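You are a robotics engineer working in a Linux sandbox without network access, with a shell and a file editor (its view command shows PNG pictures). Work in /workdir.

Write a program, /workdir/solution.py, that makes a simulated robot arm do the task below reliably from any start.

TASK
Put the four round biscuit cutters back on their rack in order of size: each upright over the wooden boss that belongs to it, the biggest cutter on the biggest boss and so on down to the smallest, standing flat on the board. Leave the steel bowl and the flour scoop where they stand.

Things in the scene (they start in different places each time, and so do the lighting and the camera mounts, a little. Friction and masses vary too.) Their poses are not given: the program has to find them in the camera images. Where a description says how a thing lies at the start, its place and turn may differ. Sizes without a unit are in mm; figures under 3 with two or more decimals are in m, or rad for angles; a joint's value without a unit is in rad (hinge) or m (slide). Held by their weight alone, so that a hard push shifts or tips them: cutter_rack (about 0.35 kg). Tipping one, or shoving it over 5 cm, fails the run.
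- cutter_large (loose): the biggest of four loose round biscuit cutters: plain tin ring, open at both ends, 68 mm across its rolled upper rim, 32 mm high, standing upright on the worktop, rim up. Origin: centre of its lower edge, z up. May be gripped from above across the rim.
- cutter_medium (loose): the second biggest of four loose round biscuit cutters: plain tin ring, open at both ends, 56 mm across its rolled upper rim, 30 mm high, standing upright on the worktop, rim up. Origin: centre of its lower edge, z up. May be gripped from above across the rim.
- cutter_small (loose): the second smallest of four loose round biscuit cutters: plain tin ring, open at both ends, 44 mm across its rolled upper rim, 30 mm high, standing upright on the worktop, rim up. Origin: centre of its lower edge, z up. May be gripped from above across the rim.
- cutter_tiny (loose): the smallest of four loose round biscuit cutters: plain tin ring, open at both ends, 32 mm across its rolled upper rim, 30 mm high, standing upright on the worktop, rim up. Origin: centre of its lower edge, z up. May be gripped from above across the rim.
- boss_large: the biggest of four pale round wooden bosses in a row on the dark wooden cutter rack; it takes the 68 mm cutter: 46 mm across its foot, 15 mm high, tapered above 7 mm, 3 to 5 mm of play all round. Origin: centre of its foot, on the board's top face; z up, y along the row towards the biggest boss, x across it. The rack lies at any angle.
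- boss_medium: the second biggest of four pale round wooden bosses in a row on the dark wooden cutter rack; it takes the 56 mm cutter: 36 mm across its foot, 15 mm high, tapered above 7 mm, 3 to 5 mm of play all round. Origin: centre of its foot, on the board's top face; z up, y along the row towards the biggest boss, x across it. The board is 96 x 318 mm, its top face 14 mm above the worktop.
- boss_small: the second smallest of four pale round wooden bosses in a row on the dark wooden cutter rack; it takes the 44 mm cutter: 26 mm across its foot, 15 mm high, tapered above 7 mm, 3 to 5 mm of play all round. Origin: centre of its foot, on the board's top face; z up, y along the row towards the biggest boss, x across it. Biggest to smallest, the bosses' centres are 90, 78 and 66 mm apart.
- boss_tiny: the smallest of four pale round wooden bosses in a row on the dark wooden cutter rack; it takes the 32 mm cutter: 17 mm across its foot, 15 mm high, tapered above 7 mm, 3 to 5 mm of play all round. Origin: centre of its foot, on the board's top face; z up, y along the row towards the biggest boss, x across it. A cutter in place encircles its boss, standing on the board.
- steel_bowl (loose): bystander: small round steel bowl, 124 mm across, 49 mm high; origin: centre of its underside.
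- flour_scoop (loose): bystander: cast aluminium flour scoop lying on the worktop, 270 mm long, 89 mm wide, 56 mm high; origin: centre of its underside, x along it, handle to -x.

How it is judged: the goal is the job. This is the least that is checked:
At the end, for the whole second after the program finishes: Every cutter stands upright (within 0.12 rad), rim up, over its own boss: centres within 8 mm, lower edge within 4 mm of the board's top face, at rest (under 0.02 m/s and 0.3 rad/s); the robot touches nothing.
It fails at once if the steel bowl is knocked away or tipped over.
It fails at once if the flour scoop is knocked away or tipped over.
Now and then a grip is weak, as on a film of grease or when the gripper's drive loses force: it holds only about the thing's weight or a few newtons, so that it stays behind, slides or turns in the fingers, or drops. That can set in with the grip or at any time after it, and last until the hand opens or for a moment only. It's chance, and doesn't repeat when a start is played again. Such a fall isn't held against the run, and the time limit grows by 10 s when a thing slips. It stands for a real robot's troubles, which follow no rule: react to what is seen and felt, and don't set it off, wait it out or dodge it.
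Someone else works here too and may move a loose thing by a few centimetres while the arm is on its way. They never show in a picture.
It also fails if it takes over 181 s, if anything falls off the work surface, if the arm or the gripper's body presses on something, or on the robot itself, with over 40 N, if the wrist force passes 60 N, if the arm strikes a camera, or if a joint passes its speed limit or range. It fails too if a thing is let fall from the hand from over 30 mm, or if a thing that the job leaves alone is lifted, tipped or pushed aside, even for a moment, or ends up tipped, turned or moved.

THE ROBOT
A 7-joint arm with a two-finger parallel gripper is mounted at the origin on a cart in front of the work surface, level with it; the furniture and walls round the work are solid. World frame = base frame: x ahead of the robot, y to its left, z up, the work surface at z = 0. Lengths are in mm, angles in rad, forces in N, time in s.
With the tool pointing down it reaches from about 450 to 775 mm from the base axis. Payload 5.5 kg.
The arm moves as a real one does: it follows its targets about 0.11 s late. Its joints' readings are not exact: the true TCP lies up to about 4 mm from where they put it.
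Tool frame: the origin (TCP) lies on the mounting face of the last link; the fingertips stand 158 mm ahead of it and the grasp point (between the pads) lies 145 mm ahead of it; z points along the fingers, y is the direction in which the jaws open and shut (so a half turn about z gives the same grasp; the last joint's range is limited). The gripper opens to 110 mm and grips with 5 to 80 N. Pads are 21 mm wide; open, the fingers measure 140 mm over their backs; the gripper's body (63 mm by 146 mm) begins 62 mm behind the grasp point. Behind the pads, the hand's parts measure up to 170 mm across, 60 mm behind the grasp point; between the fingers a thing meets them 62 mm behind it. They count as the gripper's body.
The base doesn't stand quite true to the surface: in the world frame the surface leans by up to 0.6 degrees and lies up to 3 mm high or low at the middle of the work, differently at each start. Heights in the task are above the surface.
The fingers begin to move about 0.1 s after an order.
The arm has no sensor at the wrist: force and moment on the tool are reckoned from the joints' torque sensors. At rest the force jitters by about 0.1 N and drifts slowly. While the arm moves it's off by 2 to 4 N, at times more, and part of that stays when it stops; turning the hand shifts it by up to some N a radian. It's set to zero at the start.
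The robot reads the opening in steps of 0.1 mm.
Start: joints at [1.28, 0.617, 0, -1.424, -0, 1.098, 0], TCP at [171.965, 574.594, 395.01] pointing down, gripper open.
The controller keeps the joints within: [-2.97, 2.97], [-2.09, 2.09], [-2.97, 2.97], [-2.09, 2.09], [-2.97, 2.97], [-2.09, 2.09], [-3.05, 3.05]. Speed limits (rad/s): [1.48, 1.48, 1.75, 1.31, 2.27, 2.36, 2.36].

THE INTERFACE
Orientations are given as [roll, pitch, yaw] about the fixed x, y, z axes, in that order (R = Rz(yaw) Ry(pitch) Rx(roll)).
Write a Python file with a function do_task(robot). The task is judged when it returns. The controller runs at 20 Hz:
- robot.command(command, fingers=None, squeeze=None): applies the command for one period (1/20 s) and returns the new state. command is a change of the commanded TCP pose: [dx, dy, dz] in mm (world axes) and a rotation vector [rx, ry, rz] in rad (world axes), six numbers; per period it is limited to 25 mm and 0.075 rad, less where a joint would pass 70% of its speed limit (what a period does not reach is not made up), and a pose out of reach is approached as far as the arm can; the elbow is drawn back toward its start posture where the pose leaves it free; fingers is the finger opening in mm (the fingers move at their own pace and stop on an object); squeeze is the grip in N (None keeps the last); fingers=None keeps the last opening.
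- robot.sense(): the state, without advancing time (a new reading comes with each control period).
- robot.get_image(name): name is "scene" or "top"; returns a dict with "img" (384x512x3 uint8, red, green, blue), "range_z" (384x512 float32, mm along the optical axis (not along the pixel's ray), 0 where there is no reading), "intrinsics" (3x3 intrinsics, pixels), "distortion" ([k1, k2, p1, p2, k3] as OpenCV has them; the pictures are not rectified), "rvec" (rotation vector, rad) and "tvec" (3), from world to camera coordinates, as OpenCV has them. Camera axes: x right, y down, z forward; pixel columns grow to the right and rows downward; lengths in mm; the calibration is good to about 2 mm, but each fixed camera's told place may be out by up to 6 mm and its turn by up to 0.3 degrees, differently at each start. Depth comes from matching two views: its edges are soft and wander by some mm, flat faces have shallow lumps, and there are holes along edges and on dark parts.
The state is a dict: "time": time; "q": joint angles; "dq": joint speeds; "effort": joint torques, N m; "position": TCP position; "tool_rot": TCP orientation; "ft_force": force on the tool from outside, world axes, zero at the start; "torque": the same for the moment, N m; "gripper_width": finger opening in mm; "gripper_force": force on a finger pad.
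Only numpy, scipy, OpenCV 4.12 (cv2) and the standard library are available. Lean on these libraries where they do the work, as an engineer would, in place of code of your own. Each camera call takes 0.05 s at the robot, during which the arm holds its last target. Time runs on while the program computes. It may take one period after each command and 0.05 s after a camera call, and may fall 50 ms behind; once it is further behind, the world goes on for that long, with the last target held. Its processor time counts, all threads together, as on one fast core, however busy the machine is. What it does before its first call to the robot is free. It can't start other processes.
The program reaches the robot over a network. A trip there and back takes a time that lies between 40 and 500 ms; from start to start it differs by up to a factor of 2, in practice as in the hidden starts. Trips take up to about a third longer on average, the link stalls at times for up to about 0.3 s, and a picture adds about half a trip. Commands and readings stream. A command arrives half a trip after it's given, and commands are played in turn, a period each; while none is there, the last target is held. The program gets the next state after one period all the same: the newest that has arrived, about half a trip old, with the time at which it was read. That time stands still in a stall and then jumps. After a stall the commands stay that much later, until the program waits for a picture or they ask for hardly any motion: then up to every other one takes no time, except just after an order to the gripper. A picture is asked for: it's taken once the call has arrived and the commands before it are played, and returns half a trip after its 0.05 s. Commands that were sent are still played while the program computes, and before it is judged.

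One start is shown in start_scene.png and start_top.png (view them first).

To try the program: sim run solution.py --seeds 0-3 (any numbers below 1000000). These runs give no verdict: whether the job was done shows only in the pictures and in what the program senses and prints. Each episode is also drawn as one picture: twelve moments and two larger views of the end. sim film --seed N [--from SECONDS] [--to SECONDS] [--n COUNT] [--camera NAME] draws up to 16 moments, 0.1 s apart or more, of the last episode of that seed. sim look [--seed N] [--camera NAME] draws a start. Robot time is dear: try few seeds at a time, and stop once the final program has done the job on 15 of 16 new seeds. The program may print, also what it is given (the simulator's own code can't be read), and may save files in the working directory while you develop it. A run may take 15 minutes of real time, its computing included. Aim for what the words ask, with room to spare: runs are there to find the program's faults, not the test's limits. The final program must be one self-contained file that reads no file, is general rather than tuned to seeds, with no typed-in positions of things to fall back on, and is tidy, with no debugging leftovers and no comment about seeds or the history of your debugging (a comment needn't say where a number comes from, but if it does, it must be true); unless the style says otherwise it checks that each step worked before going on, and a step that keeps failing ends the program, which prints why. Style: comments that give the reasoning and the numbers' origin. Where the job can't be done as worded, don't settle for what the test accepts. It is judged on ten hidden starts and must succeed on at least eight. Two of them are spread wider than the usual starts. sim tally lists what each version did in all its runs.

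View /workdir/start_scene.png

View /workdir/start_top.png

```bash
cd /workdir; ls -la; sim --help; sim run --help; nproc; python3 -c "import matplotlib; print(matplotlib.__version__)"
```

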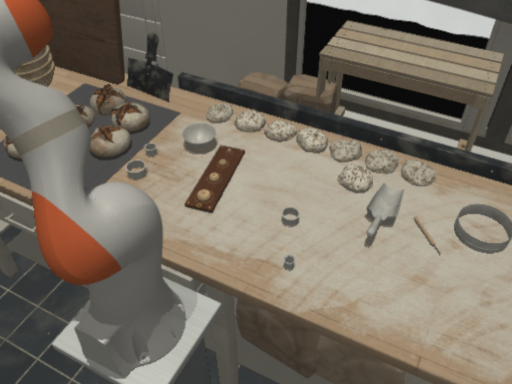

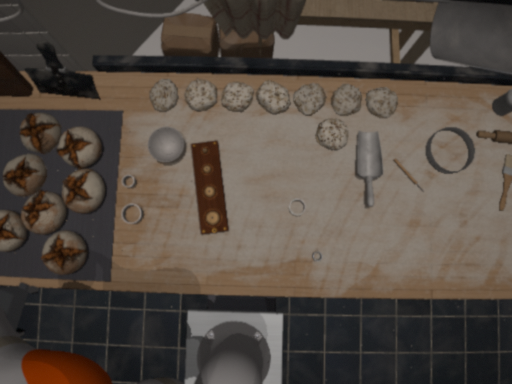

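```text
total 488
drwxr-xr-x  3 agent agent   4096 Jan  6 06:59 .
drwxr-xr-x 23 root  root    4096 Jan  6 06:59 ..
drwxr-xr-x  2 agent agent   4096 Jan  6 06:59 pics
-rw-r--r--  1 agent agent 252330 Jan  1  1970 start_scene.png
-rw-r--r--  1 agent agent 232223 Jan  1  1970 start_top.png
usage: sim [-h] {run,look,film,tally} ...

positional arguments:
  {run,look,film,tally}

options:
  -h, --help            show this help message and exit
usage: sim run [-h] [--seeds SEEDS] [--film] program

positional arguments:
  program

options:
  -h, --help     show this help message and exit
  --seeds SEEDS
  --film
4
Traceback (most recent call last):
  File "<string>", line 1, in <module>
    import matplotlib; print(matplotlib.__version__)
    ^^^^^^^^^^^^^^^^^
ModuleNotFoundError: No module named 'matplotlib'
```

```bash
cd /workdir; sim look --help; sim film --help; mkdir -p data; cat > grab.py <<'E'
import numpy as np, pickle, time, os
def do_task(robot):
    s=robot.sense(); print(s)
    out={'s':s,'top':[],'scene':[]}
    for i in range(4):
        for n in ('top','scene'):
            out[n].append(robot.get_image(n)); print(n,robot.sense()['time'])
    k=len(os.listdir('data'))
    pickle.dump(out,open('data/g%d_%d.pkl'%(k,os.getpid()),'wb'))
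    for n in ('top','scene'):
        print({k:v for k,v in out[n][0].items() if k not in('img','range_z')})
E
sim run grab.py --seeds 0-3; ls data pics
```

```text
usage: sim look [-h] [--seed SEED] [--camera CAMERA]

options:
  -h, --help       show this help message and exit
  --seed SEED
  --camera CAMERA
usage: sim film [-h] [--seed SEED] [--from START] [--to STOP] [--n N]
                [--camera CAMERA]

options:
  -h, --help       show this help message and exit
  --seed SEED
  --from START
  --to STOP
  --n N
  --camera CAMERA
seed 0: ran (4.35 s)
  peaks (forces smoothed over 0.04 s; joint_speed as a share of its limit): {'wrist_N': 0.04, 'joint_speed': 0.0}
  printed:
    {'time': 0.0, 'q': array([ 1.27998174e+00,  6.17290054e-01,  3.49481995e-05, -1.42439274e+00,
           -1.42717469e-07,  1.09825232e+00,  3.42992429e-05]), 'dq': array([-0.00204245, -0.00094079, -0.00174943,  0.00028389,  0.00104365,
            0.00413197,  0.00037986]), 'effort': array([-1.71152680e-01, -6.04527263e+01, -5.13810496e-01,  2.45805672e+01,
           -6.40585796e-01,  2.47038609e-02,  5.12648567e-02]), 'position': array([171.96171348, 574.60315191, 395.01860909]), 'tool_rot': array([ 3.14157249e+00,  1.65753588e-03, -1.86161669e+00]), 'ft_force': array([0., 0., 0.]), 'torque': array([-0.00143797, -0.00093013, -0.00216293]), 'gripper_force': 0.0, 'gripper_width': 110.531}
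    top 0.2667
    scene 0.6167
    top 1.0333
    scene 1.4083
    top 1.75
    scene 2.1667
    top 2.575
    scene 2.9417
    {'intrinsics': array([[395.31354273,   0.        , 254.72980737],
           [  0.        , 395.31354273, 189.17248787],
           [  0.        ,   0.        ,   1.        ]]), 'distortion': array([-0.07868462,  0.        ,  0.        ,  0.        ,  0.        ]), 'rvec': array([ 2.15702877, -2.15181606,  0.13216129]), 'tvec': array([ -56.110882  ,  555.60043876, 1291.02599431])}
    {'intrinsics': array([[482.08533059,   0.        , 253.75912285],
           [  0.        , 482.08533059, 190.90290253],
           [  0.        ,   0.        ,   1.        ]]), 'distortion': array([-0.03619868,  0.        ,  0.        ,  0.        ,  0.        ]), 'rvec': array([ 2.00657189, -1.27797744,  0.52080583]), 'tvec': array([-304.31659927,  335.6231618 , 1217.00622429])}
seed 1: ran (4.26 s)
  peaks (forces smoothed over 0.04 s; joint_speed as a share of its limit): {'wrist_N': 0.03, 'joint_speed': 0.0}
  printed:
    {'time': 0.0, 'q': array([ 1.28000386e+00,  6.17310208e-01,  4.05169320e-06, -1.42441456e+00,
            6.10878875e-06,  1.09831079e+00, -9.21275381e-06]), 'dq': array([-0.00188061, -0.00020242,  0.00237223,  0.00158836,  0.00125801,
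            0.00122418,  0.00097696]), 'effort': array([-5.25907695e-01, -6.01150819e+01, -6.58785633e-01,  2.47784459e+01,
           -6.12187088e-01,  1.78385454e-02,  5.02897108e-02]), 'position': array([171.95837246, 574.59019731, 394.99872801]), 'tool_rot': array([ 3.14158488e+00,  1.55710403e-03, -1.86157906e+00]), 'ft_force': array([0., 0., 0.]), 'torque': array([ 0.0021344 , -0.00488341,  0.00144481]), 'gripper_force': 0.0, 'gripper_width': 110.531}
    top 0.2667
    scene 0.6167
    top 1.0
    scene 1.375
    top 1.7667
    scene 2.125
    top 2.475
    scene 2.85
    {'intrinsics': array([[395.31354273,   0.        , 254.72980737],
           [  0.        , 395.31354273, 189.17248787],
           [  0.        ,   0.        ,   1.        ]]), 'distortion': array([-0.07868462,  0.        ,  0.        ,  0.        ,  0.        ]), 'rvec': array([ 2.15573168, -2.19692871,  0.1087838 ]), 'tvec': array([ -61.93544075,  524.48237849, 1300.68653445])}
    {'intrinsics': array([[482.08533059,   0.        , 253.75912285],
           [  0.        , 482.08533059, 190.90290253],
           [  0.        ,   0.        ,   1.        ]]), 'distortion': array([-0.03619868,  0.        ,  0.        ,  0.        ,  0.        ]), 'rvec': array([ 2.02924644, -1.25134211,  0.53616452]), 'tvec': array([-305.21279956,  355.72261604, 1199.73710177])}
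seed 2: ran (6.07 s)
  peaks (forces smoothed over 0.04 s; joint_speed as a share of its limit): {'wrist_N': 0.03, 'joint_speed': 0.0}
  printed:
    {'time': 0.0, 'q': array([ 1.28003348e+00,  6.17310968e-01,  1.83937455e-05, -1.42439468e+00,
           -1.77982777e-05,  1.09832866e+00,  5.54646083e-06]), 'dq': array([ 1.42648901e-03,  1.00011571e-03,  1.15768467e-03, -1.64907456e-03,
            1.00293468e-03,  1.27534171e-05,  1.59494469e-04]), 'effort': array([-8.25750384e-02, -6.05075147e+01, -5.27891214e-01,  2.45500955e+01,
           -6.20465144e-01,  3.44341290e-02, -8.94529506e-03]), 'position': array([171.93859417, 574.6001721 , 395.00535736]), 'tool_rot': array([-3.14158745e+00,  1.55834535e-03, -1.86154163e+00]), 'ft_force': array([0., 0., 0.]), 'torque': array([ 0.00053754,  0.00280439, -0.00152738]), 'gripper_force': 0.0, 'gripper_width': 110.531}
    top 0.4083
    scene 1.0
    top 1.6
    scene 2.125
    top 2.7333
    scene 3.325
    top 3.9833
    scene 4.525
    {'intrinsics': array([[395.31354273,   0.        , 254.72980737],
           [  0.        , 395.31354273, 189.17248787],
           [  0.        ,   0.        ,   1.        ]]), 'distortion': array([-0.07868462,  0.        ,  0.        ,  0.        ,  0.        ]), 'rvec': array([ 2.11915121, -2.18387368,  0.12156394]), 'tvec': array([ -50.845079  ,  541.44215508, 1315.03378425])}
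    {'intrinsics': array([[482.08533059,   0.        , 253.75912285],
           [  0.        , 482.08533059, 190.90290253],
           [  0.        ,   0.        ,   1.        ]]), 'distortion': array([-0.03619868,  0.        ,  0.        ,  0.        ,  0.        ]), 'rvec': array([ 2.02780597, -1.24580907,  0.54061977]), 'tvec': array([-316.30671167,  327.05907514, 1221.98971861])}
seed 3: ran (5.4 s)
  peaks (forces smoothed over 0.04 s; joint_speed as a share of its limit): {'wrist_N': 0.04, 'joint_speed': 0.0}
  printed:
    {'time': 0.0, 'q': array([ 1.28001218e+00,  6.17306989e-01, -3.74688666e-06, -1.42439725e+00,
            3.58267384e-05,  1.09829913e+00,  1.25190304e-05]), 'dq': array([ 2.62638763e-04,  1.20191620e-03, -5.43878695e-04, -6.32283740e-04,
           -7.85284021e-05, -7.52443847e-04,  1.26160408e-04]), 'effort': array([  0.51724027, -60.4294509 ,  -0.23260927,  24.52435472,
            -0.59513096,   0.06129818,   0.06191522]), 'position': array([171.95581772, 574.59793111, 395.00683169]), 'tool_rot': array([ 3.14156288e+00,  1.58928410e-03, -1.86161235e+00]), 'ft_force': array([0., 0., 0.]), 'torque': array([-0.00142054, -0.0019748 , -0.00301982]), 'gripper_force': 0.0, 'gripper_width': 110.531}
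    top 0.3417
    scene 0.8167
    top 1.3583
    scene 1.8417
    top 2.4
    scene 2.9167
    top 3.4417
    scene 3.9583
    {'intrinsics': array([[395.31354273,   0.        , 254.72980737],
           [  0.        , 395.31354273, 189.17248787],
           [  0.        ,   0.        ,   1.        ]]), 'distortion': array([-0.07868462,  0.        ,  0.        ,  0.        ,  0.        ]), 'rvec': array([ 2.14314329, -2.17077928,  0.12200611]), 'tvec': array([ -60.7968062 ,  536.60285416, 1309.00763033])}
    {'intrinsics': array([[482.08533059,   0.        , 253.75912285],
           [  0.        , 482.08533059, 190.90290253],
           [  0.        ,   0.        ,   1.        ]]), 'distortion': array([-0.03619868,  0.        ,  0.        ,  0.        ,  0.        ]), 'rvec': array([ 2.04986281, -1.199087  ,  0.55990096]), 'tvec': array([-310.47564826,  328.3452771 , 1212.08840095])}
4 run
data:
g0_866.pkl
g1_869.pkl
g2_871.pkl
g3_868.pkl

pics:
```

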